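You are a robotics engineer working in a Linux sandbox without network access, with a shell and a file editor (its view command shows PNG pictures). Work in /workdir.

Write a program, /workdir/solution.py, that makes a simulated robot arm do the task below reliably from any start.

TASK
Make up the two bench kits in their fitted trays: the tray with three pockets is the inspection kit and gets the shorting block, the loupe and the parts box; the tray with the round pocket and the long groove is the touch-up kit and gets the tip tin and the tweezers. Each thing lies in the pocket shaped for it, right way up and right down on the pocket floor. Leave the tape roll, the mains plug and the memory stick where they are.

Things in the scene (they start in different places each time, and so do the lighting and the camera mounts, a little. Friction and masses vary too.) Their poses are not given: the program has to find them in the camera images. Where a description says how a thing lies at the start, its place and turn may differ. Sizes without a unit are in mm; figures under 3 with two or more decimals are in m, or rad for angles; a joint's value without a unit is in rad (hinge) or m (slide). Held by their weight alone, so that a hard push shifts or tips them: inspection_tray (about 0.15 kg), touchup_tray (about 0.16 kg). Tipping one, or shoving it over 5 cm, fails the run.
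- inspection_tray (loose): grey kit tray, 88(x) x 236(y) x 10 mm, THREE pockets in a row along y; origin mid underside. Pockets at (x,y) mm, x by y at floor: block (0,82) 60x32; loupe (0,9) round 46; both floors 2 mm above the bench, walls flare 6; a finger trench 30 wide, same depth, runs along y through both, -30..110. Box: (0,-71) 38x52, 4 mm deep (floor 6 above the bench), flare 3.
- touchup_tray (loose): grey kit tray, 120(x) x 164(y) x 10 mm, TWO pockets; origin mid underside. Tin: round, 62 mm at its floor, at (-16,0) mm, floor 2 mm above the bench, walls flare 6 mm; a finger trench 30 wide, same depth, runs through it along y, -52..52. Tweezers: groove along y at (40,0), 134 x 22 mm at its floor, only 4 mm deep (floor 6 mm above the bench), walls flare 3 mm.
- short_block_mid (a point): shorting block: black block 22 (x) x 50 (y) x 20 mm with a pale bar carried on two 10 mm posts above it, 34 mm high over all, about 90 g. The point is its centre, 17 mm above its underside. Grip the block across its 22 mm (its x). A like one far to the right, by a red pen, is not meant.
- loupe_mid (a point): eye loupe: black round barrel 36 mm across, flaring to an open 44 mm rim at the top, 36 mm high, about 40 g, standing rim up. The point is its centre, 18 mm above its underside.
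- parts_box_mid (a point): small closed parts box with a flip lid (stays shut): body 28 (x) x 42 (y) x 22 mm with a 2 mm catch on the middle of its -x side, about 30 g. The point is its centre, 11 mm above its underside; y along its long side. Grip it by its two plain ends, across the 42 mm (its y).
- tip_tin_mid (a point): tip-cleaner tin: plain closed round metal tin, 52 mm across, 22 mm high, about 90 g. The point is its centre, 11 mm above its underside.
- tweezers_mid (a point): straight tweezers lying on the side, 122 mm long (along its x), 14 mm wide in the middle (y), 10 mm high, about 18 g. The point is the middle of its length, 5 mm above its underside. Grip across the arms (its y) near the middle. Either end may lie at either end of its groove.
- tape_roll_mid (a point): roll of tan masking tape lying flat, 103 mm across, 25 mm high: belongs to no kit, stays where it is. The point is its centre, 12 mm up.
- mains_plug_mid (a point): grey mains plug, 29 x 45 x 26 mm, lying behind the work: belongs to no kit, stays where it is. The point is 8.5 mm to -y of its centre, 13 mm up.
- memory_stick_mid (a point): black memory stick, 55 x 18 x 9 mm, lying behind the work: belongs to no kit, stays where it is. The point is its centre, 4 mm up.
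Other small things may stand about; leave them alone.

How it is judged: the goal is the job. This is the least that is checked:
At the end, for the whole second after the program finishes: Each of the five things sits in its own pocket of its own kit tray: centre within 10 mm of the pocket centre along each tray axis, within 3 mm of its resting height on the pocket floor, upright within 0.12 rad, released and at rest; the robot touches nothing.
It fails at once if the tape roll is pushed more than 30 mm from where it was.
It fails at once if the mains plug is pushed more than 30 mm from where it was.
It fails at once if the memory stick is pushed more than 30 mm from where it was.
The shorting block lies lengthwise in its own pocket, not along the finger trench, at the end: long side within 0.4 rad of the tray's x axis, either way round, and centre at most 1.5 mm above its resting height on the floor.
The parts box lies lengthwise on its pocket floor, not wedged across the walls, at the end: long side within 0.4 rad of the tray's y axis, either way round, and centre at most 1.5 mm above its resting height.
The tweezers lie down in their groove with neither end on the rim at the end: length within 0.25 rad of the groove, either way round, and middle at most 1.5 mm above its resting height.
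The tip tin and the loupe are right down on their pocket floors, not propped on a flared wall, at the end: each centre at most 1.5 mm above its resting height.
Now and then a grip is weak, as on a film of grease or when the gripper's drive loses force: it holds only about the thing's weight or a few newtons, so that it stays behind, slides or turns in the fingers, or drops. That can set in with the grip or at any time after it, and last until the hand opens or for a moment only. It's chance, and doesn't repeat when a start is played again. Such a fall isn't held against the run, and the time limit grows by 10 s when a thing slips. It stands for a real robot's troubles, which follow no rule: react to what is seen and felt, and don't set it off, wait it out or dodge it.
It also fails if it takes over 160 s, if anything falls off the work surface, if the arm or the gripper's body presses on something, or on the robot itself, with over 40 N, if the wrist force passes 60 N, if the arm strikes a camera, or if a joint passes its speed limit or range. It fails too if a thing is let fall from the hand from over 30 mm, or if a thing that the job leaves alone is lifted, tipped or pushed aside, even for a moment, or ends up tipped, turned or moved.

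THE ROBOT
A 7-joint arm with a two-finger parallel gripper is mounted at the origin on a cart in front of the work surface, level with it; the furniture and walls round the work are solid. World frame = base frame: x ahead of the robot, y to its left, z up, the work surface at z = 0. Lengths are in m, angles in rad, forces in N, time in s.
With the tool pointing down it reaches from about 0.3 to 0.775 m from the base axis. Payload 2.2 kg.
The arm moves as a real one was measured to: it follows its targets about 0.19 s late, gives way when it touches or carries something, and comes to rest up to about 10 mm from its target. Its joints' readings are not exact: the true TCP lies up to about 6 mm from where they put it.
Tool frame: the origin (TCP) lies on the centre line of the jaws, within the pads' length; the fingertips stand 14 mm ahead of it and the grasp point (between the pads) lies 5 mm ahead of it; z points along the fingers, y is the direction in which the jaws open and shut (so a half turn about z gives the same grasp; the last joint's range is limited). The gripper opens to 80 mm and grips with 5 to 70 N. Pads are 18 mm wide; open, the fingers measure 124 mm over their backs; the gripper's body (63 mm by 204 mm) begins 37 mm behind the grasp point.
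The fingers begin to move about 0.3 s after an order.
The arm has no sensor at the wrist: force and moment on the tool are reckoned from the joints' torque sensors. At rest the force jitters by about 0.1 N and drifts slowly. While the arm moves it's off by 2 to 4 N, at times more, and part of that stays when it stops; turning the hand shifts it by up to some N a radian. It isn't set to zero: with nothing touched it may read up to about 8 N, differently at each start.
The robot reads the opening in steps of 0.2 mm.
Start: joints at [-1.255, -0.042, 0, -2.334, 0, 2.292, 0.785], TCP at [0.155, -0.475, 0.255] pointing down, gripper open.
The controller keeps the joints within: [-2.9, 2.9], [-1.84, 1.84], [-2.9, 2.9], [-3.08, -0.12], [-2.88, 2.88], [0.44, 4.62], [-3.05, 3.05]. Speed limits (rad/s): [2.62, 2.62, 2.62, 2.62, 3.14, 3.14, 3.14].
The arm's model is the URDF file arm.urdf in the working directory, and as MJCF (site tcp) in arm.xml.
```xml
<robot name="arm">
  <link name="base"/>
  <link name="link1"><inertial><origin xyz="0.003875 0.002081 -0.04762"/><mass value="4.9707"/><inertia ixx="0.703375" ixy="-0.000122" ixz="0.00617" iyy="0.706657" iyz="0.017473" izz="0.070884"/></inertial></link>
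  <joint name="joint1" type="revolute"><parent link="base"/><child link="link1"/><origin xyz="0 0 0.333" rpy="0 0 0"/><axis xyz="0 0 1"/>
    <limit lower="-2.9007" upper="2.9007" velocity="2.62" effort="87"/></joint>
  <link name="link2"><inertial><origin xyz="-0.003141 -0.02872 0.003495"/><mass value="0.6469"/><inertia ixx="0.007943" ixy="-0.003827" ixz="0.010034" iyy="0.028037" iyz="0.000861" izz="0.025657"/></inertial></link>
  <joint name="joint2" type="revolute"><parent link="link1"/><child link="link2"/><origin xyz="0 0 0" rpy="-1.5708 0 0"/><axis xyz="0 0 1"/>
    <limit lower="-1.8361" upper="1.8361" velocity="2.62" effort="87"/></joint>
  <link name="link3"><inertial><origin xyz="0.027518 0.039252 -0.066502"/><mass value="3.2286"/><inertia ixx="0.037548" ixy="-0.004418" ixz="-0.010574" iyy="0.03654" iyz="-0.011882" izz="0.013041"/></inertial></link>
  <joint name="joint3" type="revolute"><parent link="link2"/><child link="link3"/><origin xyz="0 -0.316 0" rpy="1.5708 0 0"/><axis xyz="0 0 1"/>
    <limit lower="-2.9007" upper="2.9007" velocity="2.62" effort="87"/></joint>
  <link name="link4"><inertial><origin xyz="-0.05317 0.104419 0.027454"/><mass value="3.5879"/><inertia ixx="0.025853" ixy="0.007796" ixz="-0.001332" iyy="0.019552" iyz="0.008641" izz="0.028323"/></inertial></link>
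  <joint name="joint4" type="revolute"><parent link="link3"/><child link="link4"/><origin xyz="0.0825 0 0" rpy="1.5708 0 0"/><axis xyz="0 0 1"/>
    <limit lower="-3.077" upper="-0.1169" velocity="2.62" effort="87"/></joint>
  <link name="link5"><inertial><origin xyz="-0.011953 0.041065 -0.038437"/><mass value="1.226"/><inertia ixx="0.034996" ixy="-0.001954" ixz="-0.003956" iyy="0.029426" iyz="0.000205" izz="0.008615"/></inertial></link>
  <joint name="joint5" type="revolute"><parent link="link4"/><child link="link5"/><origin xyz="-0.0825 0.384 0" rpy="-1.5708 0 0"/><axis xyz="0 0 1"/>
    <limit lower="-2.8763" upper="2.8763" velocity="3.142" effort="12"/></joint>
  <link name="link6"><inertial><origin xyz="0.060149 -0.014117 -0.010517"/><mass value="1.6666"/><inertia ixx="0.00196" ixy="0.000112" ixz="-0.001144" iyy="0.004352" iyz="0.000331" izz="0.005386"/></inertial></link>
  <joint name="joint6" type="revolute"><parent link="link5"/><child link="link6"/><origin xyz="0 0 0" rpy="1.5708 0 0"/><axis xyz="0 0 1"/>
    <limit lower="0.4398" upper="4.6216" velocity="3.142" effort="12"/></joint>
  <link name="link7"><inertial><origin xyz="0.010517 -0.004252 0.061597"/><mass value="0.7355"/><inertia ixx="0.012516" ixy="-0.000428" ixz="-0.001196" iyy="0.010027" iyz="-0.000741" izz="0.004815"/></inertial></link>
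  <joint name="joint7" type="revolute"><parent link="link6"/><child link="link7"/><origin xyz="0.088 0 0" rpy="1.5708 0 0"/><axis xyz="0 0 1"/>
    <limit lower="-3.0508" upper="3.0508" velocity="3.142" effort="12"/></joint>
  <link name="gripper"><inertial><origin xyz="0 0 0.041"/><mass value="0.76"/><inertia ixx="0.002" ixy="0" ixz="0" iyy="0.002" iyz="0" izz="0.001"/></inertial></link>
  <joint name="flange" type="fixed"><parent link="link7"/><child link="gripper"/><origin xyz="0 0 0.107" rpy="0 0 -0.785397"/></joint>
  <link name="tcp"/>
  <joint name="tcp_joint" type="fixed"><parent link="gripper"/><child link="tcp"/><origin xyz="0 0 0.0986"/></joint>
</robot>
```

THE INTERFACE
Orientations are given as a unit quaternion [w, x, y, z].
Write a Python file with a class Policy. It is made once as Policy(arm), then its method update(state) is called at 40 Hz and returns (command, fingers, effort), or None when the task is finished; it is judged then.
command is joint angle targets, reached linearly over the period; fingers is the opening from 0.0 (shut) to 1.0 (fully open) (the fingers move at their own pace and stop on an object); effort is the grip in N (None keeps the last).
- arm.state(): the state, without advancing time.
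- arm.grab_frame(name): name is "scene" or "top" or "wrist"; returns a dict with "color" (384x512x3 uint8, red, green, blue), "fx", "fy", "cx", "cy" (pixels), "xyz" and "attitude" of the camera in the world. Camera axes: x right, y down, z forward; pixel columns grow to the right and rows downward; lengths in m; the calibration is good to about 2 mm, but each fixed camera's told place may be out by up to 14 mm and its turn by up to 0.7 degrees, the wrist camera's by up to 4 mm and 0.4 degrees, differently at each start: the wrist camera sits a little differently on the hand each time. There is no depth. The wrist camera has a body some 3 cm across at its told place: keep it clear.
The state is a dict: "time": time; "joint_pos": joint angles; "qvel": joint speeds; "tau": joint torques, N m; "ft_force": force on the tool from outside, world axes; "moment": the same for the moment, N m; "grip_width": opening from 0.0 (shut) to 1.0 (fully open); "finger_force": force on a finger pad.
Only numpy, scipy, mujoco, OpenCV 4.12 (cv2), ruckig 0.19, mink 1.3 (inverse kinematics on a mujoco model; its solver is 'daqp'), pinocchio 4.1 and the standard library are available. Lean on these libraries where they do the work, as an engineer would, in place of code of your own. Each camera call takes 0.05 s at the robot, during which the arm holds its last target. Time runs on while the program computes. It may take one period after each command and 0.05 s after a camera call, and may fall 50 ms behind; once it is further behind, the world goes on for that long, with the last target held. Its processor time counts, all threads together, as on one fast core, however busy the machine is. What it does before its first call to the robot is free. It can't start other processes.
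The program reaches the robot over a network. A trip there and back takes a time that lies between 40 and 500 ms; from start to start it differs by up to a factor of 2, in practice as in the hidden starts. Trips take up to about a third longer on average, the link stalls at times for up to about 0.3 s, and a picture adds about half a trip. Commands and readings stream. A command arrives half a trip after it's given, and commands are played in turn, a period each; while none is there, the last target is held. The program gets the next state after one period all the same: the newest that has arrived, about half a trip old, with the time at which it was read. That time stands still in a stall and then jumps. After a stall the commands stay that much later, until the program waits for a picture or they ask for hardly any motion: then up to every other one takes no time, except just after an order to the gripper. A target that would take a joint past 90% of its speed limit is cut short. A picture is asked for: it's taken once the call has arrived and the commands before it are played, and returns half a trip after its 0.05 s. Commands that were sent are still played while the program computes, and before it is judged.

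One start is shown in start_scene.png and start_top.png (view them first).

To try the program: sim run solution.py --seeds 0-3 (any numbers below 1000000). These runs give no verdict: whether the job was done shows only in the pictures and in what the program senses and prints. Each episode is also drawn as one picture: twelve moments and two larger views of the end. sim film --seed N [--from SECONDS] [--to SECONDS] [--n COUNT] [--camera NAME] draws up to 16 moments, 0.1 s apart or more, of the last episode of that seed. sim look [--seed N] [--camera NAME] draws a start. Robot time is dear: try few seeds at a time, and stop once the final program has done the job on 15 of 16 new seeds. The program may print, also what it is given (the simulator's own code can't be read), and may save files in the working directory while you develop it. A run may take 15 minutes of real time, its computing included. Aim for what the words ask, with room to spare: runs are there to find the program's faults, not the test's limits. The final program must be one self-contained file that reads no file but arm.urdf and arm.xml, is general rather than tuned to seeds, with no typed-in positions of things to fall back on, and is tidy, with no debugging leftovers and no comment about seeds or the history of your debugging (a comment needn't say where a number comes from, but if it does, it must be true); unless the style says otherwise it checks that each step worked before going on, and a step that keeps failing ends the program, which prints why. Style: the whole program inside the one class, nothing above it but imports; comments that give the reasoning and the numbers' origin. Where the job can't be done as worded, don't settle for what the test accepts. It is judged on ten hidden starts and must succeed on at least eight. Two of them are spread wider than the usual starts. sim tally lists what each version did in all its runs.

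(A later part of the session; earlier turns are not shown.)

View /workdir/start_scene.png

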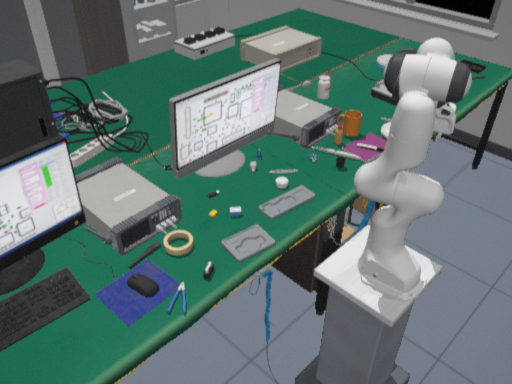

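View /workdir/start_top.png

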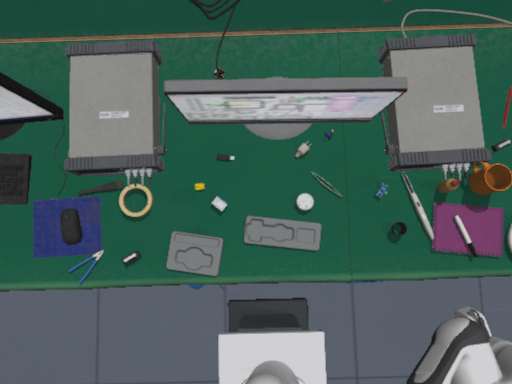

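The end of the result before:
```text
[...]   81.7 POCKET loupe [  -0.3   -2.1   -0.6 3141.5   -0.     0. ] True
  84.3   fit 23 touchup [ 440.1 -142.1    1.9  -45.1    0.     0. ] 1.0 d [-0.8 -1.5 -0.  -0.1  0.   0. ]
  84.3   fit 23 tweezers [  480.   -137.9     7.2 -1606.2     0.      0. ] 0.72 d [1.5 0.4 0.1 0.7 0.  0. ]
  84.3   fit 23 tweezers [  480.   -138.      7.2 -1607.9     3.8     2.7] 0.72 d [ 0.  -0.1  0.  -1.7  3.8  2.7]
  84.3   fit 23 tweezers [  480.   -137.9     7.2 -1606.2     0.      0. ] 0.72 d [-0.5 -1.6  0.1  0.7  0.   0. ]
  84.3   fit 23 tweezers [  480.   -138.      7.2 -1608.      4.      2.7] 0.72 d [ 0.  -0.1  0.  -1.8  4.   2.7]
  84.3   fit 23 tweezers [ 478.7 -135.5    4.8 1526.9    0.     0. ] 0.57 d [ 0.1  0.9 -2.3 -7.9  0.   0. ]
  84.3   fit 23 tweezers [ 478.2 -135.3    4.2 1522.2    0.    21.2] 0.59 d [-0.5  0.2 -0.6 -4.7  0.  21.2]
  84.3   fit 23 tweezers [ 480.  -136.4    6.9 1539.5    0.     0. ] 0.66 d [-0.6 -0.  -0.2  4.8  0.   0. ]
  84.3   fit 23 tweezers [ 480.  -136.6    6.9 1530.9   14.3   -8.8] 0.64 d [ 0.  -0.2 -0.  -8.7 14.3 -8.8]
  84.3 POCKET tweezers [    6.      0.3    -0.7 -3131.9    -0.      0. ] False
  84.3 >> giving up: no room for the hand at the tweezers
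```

```bash
cd /workdir && cat -n solution.py | sed -n 480,760p
```

```bash
cd /workdir && cat -n solution.py | sed -n '760,$p'
```

```bash
cd /workdir && grep -v "  fit" runs/5368.txt; grep -h "tweezers" runs/4573.txt | head -20; sim tally
```

```text
   480	            turns = np.arange(24) * np.pi / 12
   481	        skews = np.unique(np.linspace(-1, 1, 11 if name == "tweezers" else 5) * thing["skew"])
   482	        shifts = (0, -0.004, 0.004, -0.012, 0.012, -0.024, 0.024)
   483	        if self.tray_under(pose):       # turning or sliding it there would take the tray along
   484	            skews, shifts = (0,), (0,)
   485	        # On or beside a tray the fingertips stay above its top, which the tweezers on the bench are too low for.
   486	        tray = self.tray_under(pose, 0 if name == "tweezers" else 0.05)
   487	        ground = self.pose[tray][2] + self.TRAY_TOP + 0.0015 if tray else pose[2] + 0.0025
   488	        middle = self.apply(self.frame(pose), np.array([0, 0, thing["tip"] / 1000 + self.PAD]))
   489	        obstacles, in_the_way = self.obstacles((name, tray)), self.obstacles((name,))
   490	        best = None
   491	        for skew_set, leans, shift_set in (((0,), (0,), (0,)), (skews, np.linspace(-1, 1, 5) * self.MAX_LEAN, shifts)):
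   492	            rows = []
   493	            for turn, skew in itertools.product(turns, skew_set):
   494	                turned = self.apply(self.frame((0, 0, 0, -turn - skew, 0, 0)), outline)
   495	                half = np.abs(turned[np.abs(turned[:, 0]) < 0.012 + height / 2, 1]).max()
   496	                rows += [(turn, skew, lean, shift, gap, 2 * (half + gap + abs(shift)))
   497	                         for lean, shift, gap in itertools.product(leans, shift_set, (0.009, 0.005))]
   498	            rows = np.array(rows)
   499	            turn, skew, lean, shift, gap, opening = rows[rows[:, 5] <= self.OPEN].T
   500	            yaw = pose[3] + turn + skew
   501	            jaws = np.c_[-np.sin(yaw), np.cos(yaw)]
   502	            # The pads' middles go to the same height whatever the lean, unless a corner would touch.
   503	            pad = np.maximum(middle[2], ground + self.PAD * (np.cos(lean) + np.abs(np.sin(lean))))
   504	            poses = np.c_[middle[:2] + shift[:, None] * jaws, pad, yaw, lean[:, None] * jaws]
   505	            poses[:, :3] -= self.PAD * self.frames(poses)[:, :3, 2]
   506	            crosswise = (np.abs(np.sin(turn)) > 0.5) & (name not in self.ROUND)
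   507	            cost = self.wind(poses) + 2 * np.abs(skew) + 1.5 * np.abs(lean) + 40 * np.abs(shift)
   508	            # Turned far, the tweezers also slide up to 20 mm lengthwise, so that pinch is followed by a fresh look.
   509	            turn_only = (np.abs(skew) > 0.3) & (name == "tweezers")
   510	            cost += 0.5 * (gap < 0.009) + 4 * crosswise + 1.5 * turn_only
   511	            low, tall = self.hand_room(obstacles, poses, opening)
   512	            swept = np.full(len(poses), 1.0)
   513	            for part in (0.35, 0.7, 1.0):
   514	                moved = np.c_[pose[:2] + part * shift[:, None] * jaws, pose[2] + 0 * yaw, pose[3] + part * skew, 0 * jaws]
   515	                swept = np.minimum(swept, self.room(in_the_way, self.apply(self.frames(moved), outline[::3])))
   516	            swept[(skew == 0) & (shift == 0)] = 1.0
   517	            cost += self.crowding(low, 0.007) + self.crowding(tall, 0.014)
   518	            cost += self.crowding(swept, np.where(turn_only, 0.02, 0.008))
   519	            cost[(low < 0) | (tall < 0) | (swept < 0) | (cost > 100)] = np.inf
   520	            k = cost.argmin()
   521	            width = 0.036 if name == "loupe" else thing["size"][0 if crosswise[k] else 1] / 1000
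   522	            best = SimpleNamespace(cost=cost[k], pose=poses[k], opening=opening[k], width=width,
   523	                                   yaw=pose[3] + skew[k], skew=skew[k], crosswise=crosswise[k], turn_only=turn_only[k])
   524	            self.grip_debug = np.r_[turn[k], skew[k], lean[k], shift[k], gap[k], low[k], tall[k], swept[k]]
   525	            if best.cost < 0.5:
   526	                break
   527	        return best
   528	
   529	    def plan_look(self, name, margin):
   530	        """A roomy pose from which the camera sees the thing with a margin round it, if possible
   531	        with the hand already turned for the next step."""
   532	        pose = self.pose[name]
   533	        ready = self.target[3] if self.tray_under(pose) else self.plan_grip(name).pose[3]
   534	        turn, ahead, aside, rise = np.array(list(itertools.product(
   535	            np.arange(-5, 7) * np.pi / 6, (-0.02, 0, 0.03, 0.06, 0.09), (0, -0.04, 0.04), (0, 0.03, 0.07)))).T
   536	        c, s = np.cos(ready + turn), np.sin(ready + turn)
   537	        poses = np.c_[pose[0] - ahead * c + aside * s, pose[1] - ahead * s - aside * c, self.LOOK_HEIGHT + rise,
   538	                      ready + turn, 0 * c, 0 * c]
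   539	        cost = self.wind(poses) + 0.3 * np.abs(turn) + 2 * np.abs(ahead) + 6 * np.abs(aside) + 8 * rise
   540	        cost += self.crowding(self.hand_room(self.obstacles(), poses, self.OPEN)[1], 0.03)
   541	        points = self.apply(self.frame(pose), np.vstack(self.shapes[name].parts))
   542	        points = np.vstack([points + margin * np.array(way) for way in ((1, 0, 0), (-1, 0, 0), (0, 1, 0), (0, -1, 0))])
   543	        seen = self.apply(np.linalg.inv(self.frames(poses) @ self.mount), points)
   544	        # In tangents, the picture spans 0.85 each side and 0.64 up; the open fingers begin 0.32 down, 0.35 aside.
   545	        u, v = np.abs(seen[..., 0] / seen[..., 2]), seen[..., 1] / seen[..., 2]
   546	        lost = np.max([u - 0.85, np.abs(v) - 0.62, np.minimum(v - 0.3, u - 0.3), 0 * u], axis=(0, 2))
   547	        return poses[(cost + 20 * lost).argmin()]
   548	
   549	    def plan_release(self, name, goal):
   550	        """The hand's pose that puts the held thing at the goal, either way round (any, if it is round)."""
   551	        turns = np.arange(12) * np.pi / 6 if name in self.ROUND else np.array([0, np.pi])
   552	        back = np.linalg.inv(self.frame(self.held.inside))
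   553	        poses = np.array([self.as_pose(goal @ self.frame((0, 0, 0, turn, 0, 0)) @ back) for turn in turns])
   554	        cost = self.wind(poses)
   555	        if name in self.ROUND:      # the fingers belong in the trench
   556	            cost += np.abs(np.sin(poses[:, 3] - self.as_pose(goal)[3]))
   557	        low, tall = self.hand_room(self.obstacles((name, *self.TRAYS)), poses, self.held.width + 0.009)
   558	        return poses[(cost + self.crowding(low, 0.005) + self.crowding(tall, 0.02)).argmin()]
   559	
   560	    def free_spot(self, name):
   561	        """The nearest bare spot well away from the furniture and the bench's edge, with room for any grip."""
   562	        far = np.min(list(self.obstacles((name,)).values()), axis=0)
   563	        x, y = self.plan_xy.transpose(2, 0, 1)
   564	        cost = np.linalg.norm(self.plan_xy - self.pose[name][:2], axis=2) + 20 * np.maximum(0.065 - far, 0)
   565	        cost[(x < 0.40) | (x > np.where(np.abs(y) < 0.18, 0.64, 0.52)) | (np.abs(y) > 0.4)] = np.inf
   566	        k = np.unravel_index(cost.argmin(), cost.shape)
   567	        return self.frame((x[k], y[k], self.bench_z, self.pose[name][3], 0, 0))
   568	
   569	    def route(self, goal, heights, skip):
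   570	        """Waypoints to above the goal: at the lowest clear height, drawing back from the furniture if need be."""
   571	        obstacles = self.obstacles(skip)
   572	        opening = self.held.width if self.held else self.OPEN
   573	        options = []
   574	        for height, limit in itertools.product(heights, (1.0, 0.64, 0.58, 0.50)):
   575	            start, end = (np.r_[p[:2], max(p[2], height), p[3:]] for p in (self.target, goal))
   576	            points = [start, *(np.r_[min(p[0], limit), p[1:]] for p in (start, end)), end]
   577	            poses = np.vstack([np.linspace(a, b, 2 + int(np.abs((b - a) * (100, 100, 100, 12, 12, 12)).max()))
   578	                               for a, b in zip(points, points[1:])])
   579	            low, tall = self.hand_room(obstacles, poses, opening)
   580	            if self.held:
   581	                carried = self.apply(self.frame(self.held.inside), self.shapes[self.held.name].outline)
   582	                low = np.minimum(low, self.room(obstacles, self.apply(self.frames(poses), carried)))
   583	            spare = min(low.min() - 0.012, tall.min() - min(0.02, tall[0] - 0.002, tall[-1] - 0.002))
   584	            if spare >= 0:
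   585	                return points
   586	            options.append((spare, points))
   587	        return max(options, key=lambda option: option[0])[1]
   588	
   589	    # ------------------------------------------------------------------ motion
   590	
   591	    def hand(self):
   592	        """The hand's frame according to the joints' readings."""
   593	        self.data.qpos[:] = self.state["joint_pos"]
   594	        mujoco.mj_kinematics(self.model, self.data)
   595	        frame = np.eye(4)
   596	        frame[:3, :3] = self.data.site_xmat[0].reshape(3, 3) * (1, -1, -1)
   597	        frame[:3, 3] = self.data.site_xpos[0] - self.TIP * frame[:3, 2]
   598	        return frame
   599	
   600	    def aim(self, pose):
   601	        frame = self.frame(pose)
   602	        self.ik_task.set_target(mink.SE3.from_rotation_and_translation(
   603	            mink.SO3.from_matrix(frame[:3, :3] * (1, -1, -1)), frame[:3, 3] + self.TIP * frame[:3, 2]))
   604	        self.ik.update(self.q)
   605	        for _ in range(2):
   606	            step = mink.solve_ik(self.ik, [self.ik_task, self.ik_posture], 1.0, "daqp", damping=1e-5, limits=[])
   607	            self.ik.integrate_inplace(step, 1.0)
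   608	        low, high = self.model.jnt_range.T
   609	        self.q, self.target = np.clip(self.ik.q, low + 0.06, high - 0.06), np.array(pose)
   610	
   611	    def springs(self):
   612	        """The arm's stiffness and damping in joint space, at the present target."""
   613	        self.data.qpos[:] = self.q
   614	        mujoco.mj_forward(self.model, self.data)
   615	        jac = np.zeros((6, 7))
   616	        mujoco.mj_jacBody(self.model, self.data, jac[:3], jac[3:], self.model.site_bodyid[0])
   617	        return (jac.T * self.KX) @ jac + np.diag(self.KQ), (jac.T * self.DX) @ jac + np.diag(self.DQ)
   618	
   619	    def command(self):
   620	        """Leads the target by the spring travel needed to overcome inertia, damping and friction.
   621	        That brings the arm to rest about 1 mm from the target instead of 5 to 10."""
   622	        speed = (self.q - self.last_q) / self.DT
   623	        stiffness, damping = self.springs()
   624	        inertial = np.zeros(7)
   625	        mujoco.mj_mulM(self.model, self.data, inertial, (speed - self.last_speed) / self.DT)
   626	        # Friction opposes each joint's latest motion; it changes sides over 1 mrad, in 4 periods at least.
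   627	        self.side = np.clip(self.side + np.clip((self.q - self.last_q) / 0.0005, -0.5, 0.5), -1, 1)
   628	        torque = inertial + damping @ speed + self.FRICTION * self.side + self.BIAS + self.trim
   629	        most = 0.8 * self.SPEED_LIMIT * self.DT
   630	        change = self.q + np.linalg.solve(stiffness, torque) - self.last_command
   631	        self.last_q, self.last_speed = self.q, speed
   632	        self.last_command = self.last_command + np.clip(change, -most, most)
   633	        return self.last_command
   634	
   635	    def move(self, goal, speed=0.35, stop=None):
   636	        """A straight, jerk-limited move. Brakes and returns False as soon as stop() is true."""
   637	        if np.abs(goal - self.target).max() < 1e-4:
   638	            return True
   639	        move = ruckig.InputParameter(6)
   640	        move.current_position, move.target_position = list(self.target), list(goal)
   641	        move.max_velocity = [speed] * 3 + [1.5, 0.6, 0.6]
   642	        move.max_acceleration = [1.0] * 3 + [4.0, 2.0, 2.0]
   643	        move.max_jerk = [6.0] * 3 + [20.0, 10.0, 10.0]
   644	        move.synchronization = ruckig.Synchronization.Phase
   645	        path = ruckig.Trajectory(6)
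   646	        ruckig.Ruckig(6).calculate(move, path)
   647	        self.trim = np.zeros(7)
   648	        time, rate, stopped = 0.0, 1.0, False
   649	        while time < path.duration and rate > 0:
   650	            stopped = stopped or bool(stop and stop())
   651	            rate -= stopped * (0.1 if speed > 0.1 else 0.5)
   652	            time = min(time + max(rate, 0) * self.DT, path.duration)
   653	            self.aim(path.at_time(time)[0])
   654	            yield
   655	        return not stopped
   656	
   657	    def travel(self, goal, heights=(0.05, 0.075, 0.12), skip=(), stop=None):
   658	        for point in self.route(goal, heights, skip):
   659	            if not (yield from self.move(point, 0.22 if self.held else 0.38, stop)):
   660	                return False
   661	        return True
   662	
   663	    def force_guard(self):
   664	        """A test for having run into something. The force reading wanders by up to 4 N in motion."""
   665	        rest = np.array(self.state["ft_force"])
   666	        return lambda: np.linalg.norm(self.state["ft_force"] - rest) > 10
   667	
   668	    def wait(self, least, done, most):
   669	        """Waits for the last command's effect to come back over the link, then until done() or too late."""
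   670	        start = self.state["time"] + np.median(self.delays) + least
   671	        while self.state["time"] < start or not (done() or self.state["time"] > start + most):
   672	            yield
   673	
   674	    def settle(self, tolerance=np.inf, allowed=lambda: True):
   675	        """Waits for the arm to rest; given a tolerance, also works off what friction left of the move."""
   676	        for attempt in range(3):
   677	            yield from self.wait(0.08 + 0.15 * (attempt > 0), lambda: np.abs(self.state["qvel"]).max() < 0.012 and
   678	                                 np.abs(self.state["joint_pos"] - self.q).max() < 0.03, 0.8)
   679	            if attempt == 2 or not allowed() or np.linalg.norm(self.hand()[:3, 3] - self.target[:3]) < tolerance:
   680	                return
   681	            # A joint that is out gets the torque that would move it the right way; the rest keep theirs.
   682	            error = self.q - self.state["joint_pos"]
   683	            now = self.springs()[0] @ error + self.FRICTION * self.side + self.trim
   684	            way = np.sign(error)
   685	            torque = np.where(np.abs(error) < 0.0008, now, way * np.maximum(way * now, 0.9 * self.FRICTION))
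   686	            self.side = np.clip(torque / self.FRICTION, -1, 1)
   687	            self.trim = torque - self.FRICTION * self.side
   688	
   689	    def fingers_still(self):
   690	        """Waits until the fingers have reached their order or stopped on something."""
   691	        widths = []
   692	
   693	        def done():
   694	            widths.append((self.state["time"], self.state["grip_width"] * self.OPEN))
   695	            earlier = [w for t, w in widths if t < widths[-1][0] - 0.12]
   696	            return abs(widths[-1][1] - self.opening) < 0.001 or (earlier and abs(earlier[-1] - widths[-1][1]) < 0.0003)
   697	
   698	        if abs(self.state["grip_width"] * self.OPEN - self.opening) > 0.001:
   699	            yield from self.wait(0.25, done, 2.0)
   700	
   701	    # ------------------------------------------------------------------ geometry
   702	
   703	    @staticmethod
   704	    def frames(poses):
   705	        poses = np.asarray(poses, float)
   706	        turn = Rotation.from_rotvec(np.c_[poses[:, 4:], 0 * poses[:, 0]]) * Rotation.from_euler("z", poses[:, 3:4])
   707	        frames = np.tile(np.eye(4), (len(poses), 1, 1))
   708	        frames[:, :3, :3], frames[:, :3, 3] = turn.as_matrix(), poses[:, :3]
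   709	        return frames
   710	
   711	    @staticmethod
   712	    def frame(pose):
   713	        c, s = np.cos(pose[3]), np.sin(pose[3])
   714	        frame = np.eye(4)
   715	        frame[:3, :3] = cv2.Rodrigues(np.array([pose[4], pose[5], 0.0]))[0] @ ((c, -s, 0), (s, c, 0), (0, 0, 1))
   716	        frame[:3, 3] = pose[:3]
   717	        return frame
   718	
   719	    @staticmethod
   720	    def as_pose(frame):
   721	        up = frame[:3, 2]
   722	        tilt = np.array([-up[1], up[0], 0]) / np.sinc(np.arccos(np.clip(up[2], -1, 1)) / np.pi)
   723	        level = cv2.Rodrigues(-tilt)[0] @ frame[:3, :3]
   724	        return np.r_[frame[:3, 3], np.arctan2(level[1, 0], level[0, 0]), tilt[:2]]
   725	
   726	    @staticmethod
   727	    def apply(frame, points):
   728	        shift = frame[:3, 3] if frame.ndim == 2 else frame[:, None, :3, 3]
   729	        return points @ np.swapaxes(frame[..., :3, :3], -1, -2) + shift
   730	
   731	    @staticmethod
   732	    def ring(length, width, z, radius=0, x=0, y=0):
   733	        """A level rectangle with rounded corners, given in mm."""
   734	        arc = np.linspace(0, np.pi / 2, 1 if radius == 0 else 4 if radius < 12 else 9)
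   735	        return np.array([(x + sx * (length / 2 - radius) + radius * np.cos(a + k * np.pi / 2),
   736	                          y + sy * (width / 2 - radius) + radius * np.sin(a + k * np.pi / 2), z)
   737	                         for k, (sx, sy) in enumerate(((1, 1), (-1, 1), (-1, -1), (1, -1))) for a in arc]) / 1000
   738	
   739	    def make_shapes(self):
   740	        """Shapes as convex parts, plus marks: lines that show as edges inside the silhouette.
   741	        Main sizes are the task's; drafts, radii and tapers were measured in wrist pictures."""
   742	        def shape(parts, marks=()):
   743	            parts = [np.vstack(part) for part in parts]
   744	            hull = cv2.convexHull(np.vstack(parts)[:, :2].astype(np.float32))[:, 0]
   745	            outline = np.vstack([np.linspace(a, b, 1 + int(np.linalg.norm(b - a) / 0.003), endpoint=False)
   746	                                 for a, b in zip(hull, np.roll(hull, -1, axis=0))])
   747	            return SimpleNamespace(parts=parts, marks=[np.vstack([m, m[0]]) for m in marks],
   748	                                   outline=np.c_[outline, np.zeros(len(outline))])
   749	
   750	        ring = self.ring
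   751	        shapes = {tray: shape([(ring(x, y, 0, 10), ring(x - 4, y - 4, 10, 8))]) for tray, (x, y) in self.TRAYS.items()}
   752	        ends = ring(40, 10, 34, 5)
   753	        waist = ring(24, 8, 34)
   754	        bar = np.vstack([ends[:4], waist[:2], ends[4:12], waist[2:], ends[12:]])
   755	        shapes["block"] = shape([(ring(50, 22, 0, 1.5), ring(50, 22, 20, 1.5)),
   756	                                 *((ring(10, 10, 20, 5, x), ring(10, 10, 34, 5, x)) for x in (-15, 15))], [bar])
   757	        shapes["loupe"] = shape([(ring(33, 33, 0, 16.5), ring(34, 34, 16, 17)),
   758	                                 (ring(34, 34, 16, 17), ring(43.5, 43.5, 36, 21.75))])
   759	        lid = ring(28, 42, 22)
   760	        lid[lid[:, 0] < 0, 2] -= 0.001      # on the catch's side the pale lid's thickness shows
```

```text
   760	        lid[lid[:, 0] < 0, 2] -= 0.001      # on the catch's side the pale lid's thickness shows
   761	        shapes["box"] = shape([(ring(28, 42, 0), ring(28, 42, 22)),
   762	                               (ring(3, 38, 19, x=15), ring(3, 38, 21.5, x=15)),                    # hinge
   763	                               (ring(2.5, 11, 16, x=-14.75), ring(2.5, 11, 21.5, x=-14.75))], [lid])  # catch
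   764	        shapes["tin"] = shape([(ring(52, 52, 0, 26), ring(52, 52, 22, 26))], [ring(51.5, 51.5, 22, 25.75)])
   765	        sections = ((-61.5, 2.8, 9.5), (-17, 12.5, 9), (10, 14, 9), (36, 11, 5), (61.5, 4.2, 2))    # x, width, height
   766	        shapes["tweezers"] = shape([[ring(0, w, 5 + side * h / 2, x=x) for x, w, h in sections for side in (1, -1)]])
   767	        # Points on the shut fingers, and spheres (x, y, z, radius) on the hand's body, camera and wrist.
   768	        shapes["fingers"] = np.array([(x * half, side * y, z) for side in (1, -1) for x in (-1, 0, 1)
   769	                                      for half, y, z in ((9, 0.1, 0), (9, 8, 0), (9, 15, 0), (9, 16, 15),
   770	                                                         (11, 20, 24), (12, 22, 46))]) / 1000
   771	        body = [(sx * x, sy * y, z, 0) for sx in (1, -1) for sy in (1, -1) for z in (46, 68, 90, 112)
   772	                for x, y in ((22, 102), (27, 80), (32, 55), (32, 20))]
   773	        shapes["hand"] = np.array(body + [(78, 0, 93, 22), (0, 0, 150, 50), (0, 0, 220, 55), (0, 0, 280, 55)]) / 1000
   774	        return shapes
   775	
   776	    # ------------------------------------------------------------------ pictures
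   777	
   778	    def grab(self, camera):
   779	        before = self.arm.state()["time"]
   780	        frame = self.arm.grab_frame(camera)
   781	        self.state = self.arm.state()
   782	        # A picture takes about as long as a command's effect takes to show in the state.
   783	        self.delays.append(min(self.state["time"] - before, 0.8))
   784	        return frame
   785	
   786	    @staticmethod
   787	    def view_of(frame):
   788	        """A picture with its camera. Colour ratios don't change in a shadow, so they count most."""
   789	        camera = np.eye(4)
   790	        camera[:3, :3] = Rotation.from_quat(frame["attitude"], scalar_first=True).as_matrix()
   791	        camera[:3, 3] = frame["xyz"]
   792	        rgb = frame["color"].astype(np.float32)
   793	        r, g, b = cv2.split(np.log(rgb + 12))
   794	        return SimpleNamespace(camera=camera, rgb=rgb, tones=cv2.merge([g - r, b - g, (r + g + b) / 6]),
   795	                               focal=np.array([frame["fx"], frame["fy"]]), centre=np.array([frame["cx"], frame["cy"]]),
   796	                               free=np.ones(rgb.shape[:2], np.uint8))
   797	
   798	    @staticmethod
   799	    def project(view, points):
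   800	        local = (points - view.camera[:3, 3]) @ view.camera[:3, :3]
   801	        return local[..., :2] / np.maximum(local[..., 2:], 0.01) * view.focal + view.centre
   802	
   803	    @staticmethod
   804	    def sample(image, pixels):
   805	        pixels = pixels.astype(np.float32)
   806	        return cv2.remap(image, pixels[..., 0], pixels[..., 1], cv2.INTER_LINEAR)
   807	
   808	    def hide(self, view, points, margin=7):
   809	        hull = cv2.convexHull(self.project(view, points).clip(-5000, 5000).round().astype(np.int32))
   810	        cv2.fillConvexPoly(view.free, hull, 0)
   811	        cv2.polylines(view.free, [hull], True, 0, margin)
   812	
   813	    def calibrate_mount(self):
   814	        """The open fingers' edges are known in the hand's frame, so they show where the camera really sits."""
   815	        # In mm, traced in wrist pictures; the heights were set by touching the trays with the fingertips.
   816	        edges = (((8, 41.5, 2.9), (8, 54, 2.9)), ((8, 55, 4.4), (8, 55.3, 16.4)), ((8, 49.9, 4.4), (8, 50.2, 16.4)),
   817	                 ((-10, 42, 17.4), (-10, 48, 17.4)), ((6, 50, 17.4), (-8, 49.2, 17.4)))
   818	        fingers = SimpleNamespace(parts=[], marks=[np.array(e) * (1, s, 1) / 1000 for e in edges for s in (1, -1)])
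   819	        view = self.view_of(self.grab("wrist"))
   820	        view.camera = self.told_mount
   821	        starts = [self.search(view, fingers, np.array([0, 0, z, 0, 0, 0]), 0.006, 0) for z in np.arange(-2, 3) * 0.0025]
   822	        pose, score = max((self.fit(view, fingers, start, (0.004, 0.004, 0.004, 0.012, 0.005, 0)) for start in starts),
   823	                          key=lambda fit: fit[1])
   824	        if score > 0.75:
   825	            self.mount = np.linalg.inv(self.frame(pose)) @ self.told_mount
   826	
   827	    def look(self, name=None, frame=None):
   828	        """A wrist picture for measuring one thing: the fingers and the other things are masked out.
   829	        Any picture also refines the clutter map and the pose of the tray below, which may have been nudged."""
   830	        view = self.view_of(frame or self.grab("wrist"))
   831	        hand = view.camera @ np.linalg.inv(self.told_mount)
   832	        view.camera = hand @ self.mount
   833	        for side in (1, -1):
   834	            points = self.shapes["fingers"][self.shapes["fingers"][:, 1] * side > 0]
   835	            points = points + (0, side * self.state["grip_width"] * self.OPEN / 2, 0)
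   836	            self.hide(view, self.apply(hand, np.vstack([points, points + (0, side * 0.002, 0.01)])))
   837	        body = self.shapes["hand"]
   838	        self.hide(view, self.apply(hand, body[body[:, 2] < 0.05, :3]))
   839	        if name is None:
   840	            return view
   841	        bare = (self.greenness(view.rgb) > 0.25) & (view.free > 0)
   842	        ground = self.project(view, np.dstack([self.plan_xy, np.full(self.clutter.shape, self.bench_z)]))
   843	        self.clutter[self.sample(cv2.erode(bare.astype(np.uint8), np.ones((5, 5))), ground) > 0] = 0
   844	        for other in self.THINGS:
   845	            if other != name and self.tray_under(self.pose[other]):
   846	                self.hide(view, self.apply(self.frame(self.pose[other]), np.vstack(self.shapes[other].parts)))
   847	        where = self.as_pose(hand @ self.frame(self.held.inside)) if self.held else self.pose[name]
   848	        tray = self.tray_under(where)
   849	        if tray:
   850	            free = view.free.copy()
   851	            self.hide(view, self.apply(self.frame(where), np.vstack(self.shapes[name].parts)))
   852	            self.track_tray(view, tray)
   853	            view.free = free
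   854	        for tray in self.TRAYS:     # a tray's bold outline would outshine a pale thing lying near it
   855	            rim = self.project(view, self.apply(self.frame(self.pose[tray]), self.shapes[tray].parts[0]))
   856	            cv2.polylines(view.free, [cv2.convexHull(rim.clip(-5000, 5000).round().astype(np.int32))], True, 0, 11)
   857	        if name == "tweezers":
   858	            # Their arms are thin pale lines. Keeping only such lines gets rid of shadows and pocket walls.
   859	            grey = view.rgb.mean(axis=2)
   860	            thin = np.clip(4 * np.log((grey + 12) / (cv2.medianBlur(grey.astype(np.uint8), 31) + np.float32(12))) - 0.2, 0, 0.7)
   861	            view.tones = cv2.merge([thin, 0 * thin, 0 * thin])
   862	        return view
   863	
   864	    def track_tray(self, view, tray):
   865	        """Refits a tray from the part in view. Besides nudges, this takes out the arm's own error here."""
   866	        shape, doubt = self.shapes[tray], (0.002, 0.002, 0.001, 0.02, 0, 0)
   867	        pose, score = self.fit(view, shape, self.pose[tray], doubt, (12, 6, 3, 3))
   868	        if score < 0.8:
   869	            other = self.fit(view, shape, self.search(view, shape, self.pose[tray], 0.021, 0.2), doubt)
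   870	            pose, score = other if other[1] > score + 0.15 else (pose, score)
   871	        if score > self.GOOD_MATCH:
   872	            self.pose[tray] = pose
   873	
   874	    def contour(self, view, shape, frame, step):
   875	        """Points on the shape's visible outline and marks, and for each a point just further along."""
   876	        pixels = [self.project(view, self.apply(frame, part)).astype(np.float32) for part in shape.parts]
   877	        hulls = [cv2.convexHull(p, returnPoints=False).ravel() for p in pixels]
   878	        lines = [part[np.r_[hull, hull[0]]] for part, hull in zip(shape.parts, hulls)] + shape.marks
   879	        found = []
   880	        for i, line in enumerate(lines):
   881	            lengths = np.linalg.norm(np.diff(self.project(view, self.apply(frame, line)), axis=0), axis=1)
   882	            counts = np.where(lengths < 2, 0, np.clip(lengths / step, 2 if len(line) > 16 else 5, 30)).astype(int)
   883	            at = np.concatenate([k + (np.arange(n) + 0.5) / max(n, 1) for k, n in enumerate(counts)])
   884	            pairs = np.array([[np.interp(a, np.arange(len(line)), c) for c in line.T] for a in (at, at + 0.01)])
   885	            pairs = pairs.transpose(2, 0, 1)
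   886	            for j in range(len(hulls) if i < len(hulls) else 0):
   887	                if j != i:      # a part's outline doesn't show where another part overlaps it
   888	                    pairs = pairs[[cv2.pointPolygonTest(pixels[j][hulls[j]], tuple(p), True) < 0.5
   889	                                   for p in self.project(view, self.apply(frame, pairs[:, 0]))]]
   890	            found.append(pairs)
   891	        pairs = np.vstack(found)
   892	        here, further = self.project(view, self.apply(frame, pairs)).transpose(1, 0, 2)
   893	        normals = (further - here)[:, ::-1] * (1, -1)
   894	        return pairs[:, 0], here, normals / (np.linalg.norm(normals, axis=1, keepdims=True) + 1e-12)
   895	
   896	    @staticmethod
   897	    def balance(normals):
   898	        """Weights (mean 1) that favour rare edge directions: only their two small ends fix the tweezers lengthwise."""
   899	        weights = ((normals @ normals.T) ** 4).sum(axis=1) ** -0.6
   900	        return weights / weights.mean()
   901	
   902	    def search(self, view, shape, pose, reach, turn):
   903	        """The pose on a grid round the given one at which the outline lies on the most edges."""
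   904	        blurred = cv2.GaussianBlur(view.tones, (0, 0), 2)
   905	        gx, gy = (cv2.Sobel(blurred, -1, *order, scale=1 / 8) for order in ((1, 0), (0, 1)))
   906	        tensor = np.dstack([(gx * gx).sum(2), 2 * (gx * gy).sum(2), (gy * gy).sum(2)]) * view.free[..., None]
   907	        steps = np.arange(-reach, reach + 1e-6, 0.001 if reach < 0.01 else 0.002 if reach < 0.03 else 0.003)
   908	        shifts = np.array([(x, y, 0) for x in steps for y in steps])
   909	        radius = np.linalg.norm(shape.outline, axis=1).max() if turn else 0
   910	        best, best_score = pose, -1
   911	        for angle in np.linspace(-turn, turn, 2 * int(np.ceil(turn * radius / 0.003)) + 1):
   912	            trial = pose + (0, 0, 0, angle, 0, 0)
   913	            points, _, n = self.contour(view, shape, self.frame(trial), 6)
   914	            values = self.sample(tensor, self.project(view, self.apply(self.frame(trial), points) + shifts[:, None]))
   915	            across = np.sqrt(np.maximum(np.einsum("kpc,pc->kp", values, n[:, [0, 0, 1]] * n[:, [0, 1, 1]]), 0))
   916	            scores = (across / (across + 0.06) * self.balance(n)).mean(axis=1)    # saturating: a long edge beats a strong one
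   917	            if scores.max() > best_score:
   918	                best, best_score = trial + np.r_[shifts[scores.argmax()], 0, 0, 0], scores.max()
   919	        return best
   920	
   921	    def fit(self, view, shape, pose, doubt, spans=(7, 5, 3, 3)):
   922	        """Pulls the outline on to the nearest edges, sought within each span (pixels) in turn.
   923	        doubt is how far each part of the pose may be out (0: fixed). Returns the pose and the share
   924	        of the visible outline that then lies on an edge."""
   925	        doubt = np.array(doubt, float)
   926	        basis = np.diag(doubt)[doubt > 0]
   927	        x = np.zeros(len(basis))
   928	        tones = cv2.GaussianBlur(view.tones, (0, 0), 0.8)
   929	        for span in spans:
   930	            points, pixels, normals = self.contour(view, shape, self.frame(pose + x @ basis), 4)
   931	            seen = self.sample(view.free, pixels[None])[0] > 0
   932	            if seen.sum() < max(12, len(seen) / 8):
   933	                return pose, 0.0
   934	            points, pixels, normals = points[seen], pixels[seen], normals[seen]
   935	            weights = self.balance(normals)
   936	            offsets = np.arange(-span - 2, span + 2.1, 0.5)
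   937	            rays = pixels[:, None] + offsets[:, None] * normals[:, None]
   938	            edge, slope = (np.linalg.norm(np.gradient(self.sample(image, rays), 0.5, axis=1), axis=2)
   939	                           for image in (tones, view.rgb))
   940	            peak = (edge / (edge + 0.1) * np.exp(-0.35 * (offsets / span) ** 2))[:, 3:-3].argmax(axis=1) + 3
   941	            rows = np.arange(len(peak))
   942	            clear = edge[rows, peak] > 0.035    # about three times the picture's noise
   943	            # The logarithm shifts an edge towards its dark side, so its exact place comes from the plain colours.
   944	            window = peak[:, None] + np.arange(-3, 4)
   945	            shift = np.average(offsets[window], axis=1, weights=slope[rows[:, None], window] ** 2 + 1e-9)
   946	            goals = pixels + normals * shift[:, None]
   947	
   948	            def misses(x):
   949	                return ((self.project(view, self.apply(self.frame(pose + x @ basis), points)) - goals) * normals).sum(1)
   950	
   951	            def residuals(x):
   952	                miss = misses(x)[clear]
   953	                return np.r_[miss * np.sqrt(weights[clear] / (1 + (4 * miss / span) ** 2)), 2 * x]     # strays count little
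   954	
   955	            x = least_squares(residuals, x, method="lm", max_nfev=60, x_scale=1.0).x
   956	        return pose + x @ basis, float(np.mean(weights * (clear & (np.abs(misses(x)) < 1.5))))
   957	
   958	    # ------------------------------------------------------------------ the top picture
   959	
   960	    @staticmethod
   961	    def greenness(rgb):
   962	        """About 0.4 on the mat, lit or shaded; 0 on anything grey, black or white."""
   963	        r, g, b = cv2.split(rgb)
   964	        return (g - np.maximum(r, (r + b) / 2)) / (g + 5)
   965	
   966	    def plan_features(self, top, height=0.02):
   967	        """The top picture as a plan at the given height. Channels: not mat, pale, warm or cold tint."""
   968	        rgb = self.sample(top.rgb, self.project(top, np.dstack([self.plan_xy, 0 * self.plan_xy[..., 0] + height])))
   969	        mat, green = np.median(rgb, axis=(0, 1)), self.greenness(rgb)
   970	        solid = np.clip(1.7 - 2 * green / np.median(green), 0, 1)
   971	        pale = np.clip((rgb.min(axis=2) - mat[0]) / (1.5 * mat[1]), 0, 1)
   972	        tint = np.clip(3 * solid * (rgb[..., 0] - rgb[..., 2]) / (rgb[..., 0] + rgb[..., 2] + 20), -1, 1)
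   973	        return solid, pale, tint
   974	
   975	    def template(self, name, x, y):
   976	        """How a thing looks in the plan's first two channels, blur included; x and y in mm."""
   977	        def box(length, width):
   978	            return (np.abs(x) < length / 2) & (np.abs(y) < width / 2)
   979	
   980	        def lens(length, width):
   981	            return np.abs(y) < width / 2 * (1 - (2 * x / length) ** 2)
   982	
   983	        r = np.hypot(x, y)
   984	        if name in self.TRAYS:
   985	            return box(*self.TRAYS[name]), 0.55 * box(*self.TRAYS[name])
   986	        arms = lens(128, 18) * np.where(lens(90, 7), 0.2, 1)
   987	        return {"block": (box(53, 25), 0.9 * box(40, 10)), "box": (box(33, 46), box(28, 42)), "tin": (r < 28, r < 26),
   988	                "loupe": ((r < 23) * np.where(r < 14, 0.15, 0.9), 0 * r), "tweezers": (0.75 * arms, 0.3 * arms)}[name]
   989	
   990	    def match(self, features, name):
   991	        """The three best places for a thing in the plan, best first. A bare margin round it counts too."""
   992	        half = int((np.linalg.norm(self.shapes[name].outline, axis=1).max() + 0.015) / self.CELL)
   993	        x, y = np.mgrid[-half:half + 1, -half:half + 1] * self.CELL * 1000
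   994	        size = features[0].shape
   995	        # Sum of squared differences under the window, at all places at once, by FFT.
   996	        spectra = fft.rfft2(np.float32([sum(f ** 2 for f in features), -2 * features[0], -2 * features[1]]))
   997	        angles = np.linspace(-np.pi / 2, np.pi / 2, 1 if name in self.ROUND else 12 if half < 25 else 30, endpoint=False)
   998	        costs = []
   999	        for a in angles:
  1000	            solid, pale = (cv2.GaussianBlur(np.float32(t), (3, 3), 0.6) for t in
  1001	                           self.template(name, x * np.cos(a) + y * np.sin(a), y * np.cos(a) - x * np.sin(a)))
  1002	            window = cv2.dilate(np.float32(solid > 0.05), cv2.getStructuringElement(cv2.MORPH_ELLIPSE, (9, 9)))
  1003	            squares = fft.irfft2((spectra * fft.rfft2(np.array([window, solid, pale]), size).conj()).sum(axis=0), size)
  1004	            costs.append(np.roll(squares, half, axis=(0, 1)) / (solid ** 2 + pale ** 2).sum())
  1005	        cost, which = np.min(costs, axis=0), np.argmin(costs, axis=0)
  1006	        x, y = self.plan_xy.transpose(2, 0, 1)
  1007	        cost[(x < 0.29) | (x > 0.765) | (np.hypot(x, y) > 0.79)] = np.inf       # off the bench or out of reach
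  1008	        found = []
  1009	        for _ in range(3):
  1010	            k = np.unravel_index(cost.argmin(), cost.shape)
  1011	            found.append(np.array([x[k], y[k], 0, angles[which[k]], 0, 0]))
  1012	            cost[np.hypot(x - x[k], y - y[k]) < 0.04] = np.inf
  1013	        return found
  1014	
  1015	    def tray_in_top_view(self, top, tray):
  1016	        """A tray's exact pose as the top camera has it. The pockets' walls tell its two ends apart."""
  1017	        pose = self.fit(top, self.shapes[tray], self.pose[tray], (0.01, 0.01, 0, 0.1, 0, 0), (4, 3, 2, 2))[0]
  1018	        grey = top.rgb.mean(axis=2).astype(np.uint8)
  1019	        lines = cv2.absdiff(grey, cv2.medianBlur(grey, 7)).astype(np.float32)
  1020	        walls = []
  1021	        for name, thing in self.THINGS.items():
  1022	            if thing["tray"] == tray:
  1023	                x, y, z, yaw = thing["pocket"]
  1024	                length, width = np.array(thing["floor"])[::-1 if yaw else 1] + 0.75 * (10 - z)      # half way up the flare
  1025	                corners = self.ring(length, width, 8, length / 2 if name in self.ROUND else 0, x, y)
  1026	                walls += [np.linspace(a, b, int(np.linalg.norm(b - a) / 0.002))
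  1027	                          for a, b in zip(corners, np.roll(corners, -1, axis=0))]
  1028	        ways = [pose, pose + (0, 0, 0, np.pi, 0, 0)]
  1029	        self.way_debug = [self.sample(lines, self.project(top, self.apply(self.frame(p), np.vstack(walls)))[None]).mean() for p in ways]
  1030	        return ways[int(np.argmax(self.way_debug))]
  1031	
  1032	    def map_clutter(self, top):
  1033	        """Marks every cell of the bench that holds something other than the trays and the five things."""
  1034	        solid = self.plan_features(top, 0.01)[0] > 0.5
  1035	        on_bench = np.maximum.accumulate(cv2.erode(np.uint8(~solid), np.ones((3, 31))), axis=0) | (self.plan_xy[..., 0] > 0.36)
  1036	        known = np.zeros(solid.shape, np.uint8)
  1037	        for name, pose in self.pose.items():
  1038	            points = self.apply(self.frame(pose), self.shapes[name].outline)
  1039	            cv2.fillConvexPoly(known, cv2.convexHull(self.cells(points).round().astype(np.int32)), 1)
  1040	        known = cv2.dilate(known, cv2.getStructuringElement(cv2.MORPH_ELLIPSE, (13, 13)))
  1041	        clutter = cv2.morphologyEx(np.uint8(solid & (on_bench > 0) & (known == 0)), cv2.MORPH_OPEN, np.ones((2, 2)))
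  1042	        self.clutter = cv2.dilate(clutter, np.ones((3, 3)))
```

```text
   7.2 PICK tin 0.0 [1570.8    0.     0.     0.     9.    39.5   87.8 1000. ] 70
  10.1  picked True 51.4 25.0 err [-0.3 -0.2  0.6] [  0.4   0.  -10.6   0.    0.   -1. ]
  12.6 >> can't make out the tin in the fingers (match 0.61)
  15.3  letgo err [ 0.6 -0.1  1.5] F [-1.2 -3.1  0.6] 51.4 25.0
  17.2 POCKET tin [ 2.1 -0.3  1.8  2.5 -0.   0. ] True
  17.2 >> tin seated
  19.0 PICK box 0.0 [3141.6    0.     0.     0.     9.    17.3  132.1 1000. ] 60
  22.0  picked True 42.2 25.0 err [0.8 0.9 1. ] [   -1.2     0.     -9.  -3141.6     0.     -1.4]
  27.1  letgo err [0.6 0.2 1.1] F [-0.6 -2.6  1. ] 42.2 25.0
  28.9 POCKET box [   1.     0.2    0.5 3140.5   -0.     0. ] True
  28.9 >> box seated
  30.9 PICK block 0.0 [   0.     0.     0.     0.     9.    24.6  127.5 1000. ] 40
  34.2  picked True 21.7 25.0 err [-0.3 -0.3  0.7] [-0.2  0.  -9.7  0.   0.  -0. ]
  39.0  letgo err [ 0.3 -0.   0.3] F [-0.8 -1.2  1.5] 21.7 25.0
  40.8 POCKET block [-0.7 -0.1 -0.   0.6 -0.   0. ] True
  40.8 >> block seated
  43.2 PICK loupe 0.0 [1570.8    0.     0.     0.     9.    33.   157.5 1000. ] 61
  46.8  picked True 36.2 22.4 err [ 0.4 -0.7  1.1] [ -0.5   0.  -10.1   0.    0.    2.8]
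  51.7  letgo err [ 0.7 -0.1  1.3] F [-0.4 -1.2  3. ] 36.2 22.3
  53.6 POCKET loupe [ 1.4 -0.5  0.4 -1.7 -0.   0. ] True
  53.6 >> loupe seated
  57.3 PICK tweezers 3.5 [3141.6 -800.   225.     0.     9.    23.5   25.3   33.1] 69
  61.6  picked True 12.6 25.0 err [0.5 0.1 0.5] [   3.5   -0.    -4.3 3141.6   -0.  -225.3]
  61.6  letgo err [0.5 0.1 0.5] F [ 0.  -5.6 -0.7] 12.6 25.0
  67.5 PICK tweezers 0.7 [3141.6    0.   225.     0.     9.    22.4   19.8 1000. ] 32
  74.9  picked True 12.8 25.0 err [0.4 0.1 0.5] [   3.5   -0.    -4.3 3141.6   -0.  -225. ]
  82.1  letgo err [-1.  -0.3  0.1] F [ 1.4 -3.8  0.6] 12.8 25.0
  84.7 POCKET tweezers [-0.8 -1.5 -0.8 27.4 -0.   0. ] True
  84.7 >> tweezers seated
  87.2 POCKET tweezers [-2.5 -1.5 -0.1 23.7 -0.   0. ] True
  87.2 POCKET tin [ 1.9 -0.5  2.8  2.  -0.   0. ] True
  89.4 POCKET box [   0.7   -0.2    0.8 3132.7   -0.     0. ] True
  89.4 POCKET block [ 0.   1.4 -1.2  2.5 -0.   0. ] True
  89.4 POCKET loupe [ 1.  -0.5 -0.6 -1.3 -0.   0. ] True
  89.4 >> both kits are complete
   8.1   fit 5 tweezers [ 616.4 -115.1    2.3 1112.2    0.     0. ] 0.69 d [ 0.8 -1.8  0.   3.1  0.   0. ]
   8.1   fit 5 tweezers [ 617.3 -115.5    2.3 1135.3    0.     0. ] 0.69 d [ -2.4  -4.2  -0.  -16.6   0.    0. ]
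   8.1   fit 5 tweezers [ 616.1 -115.3    2.3 4284.6    0.     0. ] 1.0 d [ 0.4  0.  -0.  -8.9  0.   0. ]
   8.1   fit 5 tweezers [ 616.1 -115.3    2.3 4284.6    0.     0. ] 1.0 d [-3.6 -4.  -0.  -8.9  0.   0. ]
   8.1 PICK tweezers 0.0 [3141.6    0.     0.     0.     9.    19.5   55.  1000. ] 32
  15.1   fit 6 tweezers [   -4.5     0.2    -3.2 -3127.6     0.      0.1] 0.74 d [-3.9  0.2 -0.  14.   0.  -0.2]
  15.1   fit 6 tweezers [   -7.8    -0.1    -3.2 -3137.1     0.      0.8] 0.65 d [-2.1 -0.1 -0.   4.5  0.   0.5]
  15.1   fit 6 tweezers [    4.5    -0.2    -3.2 -3144.1     0.      0.2] 0.43 d [ 0.2 -0.2 -0.  -2.5  0.  -0.1]
  15.1   fit 6 tweezers [  -12.3     0.2    -3.2 -3136.4     0.     -0.5] 0.69 d [-1.7  0.2  0.1  5.2  0.  -0.8]
  15.1   fit 6 tweezers [    9.4    -0.5    -3.2 -3151.3     0.      0.3] 0.65 d [ 0.  -0.5 -0.  -9.7  0.  -0. ]
  15.1 >> the tweezers has shifted in the fingers
  19.9   fit 7 tweezers [  563.4   109.8     9.3 -1741.4     0.      0. ] 0.68 d [  0.5  -0.1  -1.1 -14.8   0.    0. ]
  19.9   fit 7 tweezers [  563.5   109.9     9.4 -1740.4    -2.2    -6.3] 0.67 d [ 0.1  0.1  0.1  1.  -2.2 -6.3]
  19.9   fit 7 tweezers [  562.2   103.6     8.9 -1717.4     0.      0. ] 0.82 d [ 1.3  3.7 -1.5  9.1  0.   0. ]
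  19.9   fit 7 tweezers [ 561.1  104.     9.7 1441.9    0.     0. ] 0.68 d [ 0.2  0.1 -0.6 26.9  0.   0. ]
  19.9   fit 7 tweezers [ 561.3  104.     8.9 1453.5   16.8    8.7] 0.69 d [ 0.2  0.  -0.9 11.5 16.8  8.7]
  19.9   fit 7 tweezers [ 559.3   91.2    9.3 1410.1    0.     0. ] 0.7 d [-1.5 -8.7 -1.1 -5.   0.   0. ]
  19.9   fit 7 tweezers [ 559.6   91.2    8.3 1412.6   10.1  -21.5] 0.67 d [  0.3  -0.   -1.1   2.6  10.1 -21.5]
  19.9 POCKET tweezers [    4.2    -0.8     1.3 -3131.3    -0.      0. ] True
  19.9 >> tweezers seated
version 1, probe0.py: 1 runs, on seeds 0; peak wrist force 0 N, highest fall 0 mm, largest shift of a thing to be left alone 0 mm
version 2, probe1.py: 1 runs, on seeds 0; peak wrist force 2 N, highest fall 0 mm, largest shift of a thing to be left alone 0 mm
version 3, probe2.py: 1 runs, on seeds 0; peak wrist force 2 N, highest fall 0 mm, largest shift of a thing to be left alone 0 mm
version 4, dev.py: 14 runs, on seeds 0-7; peak wrist force 9 N, highest fall 1 mm, largest shift of a thing to be left alone 0 mm
version 5, probe3.py: 1 runs, on seeds 1; peak wrist force 8 N, highest fall 0 mm, largest shift of a thing to be left alone 0 mm
The program as it stands hasn't run.
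```

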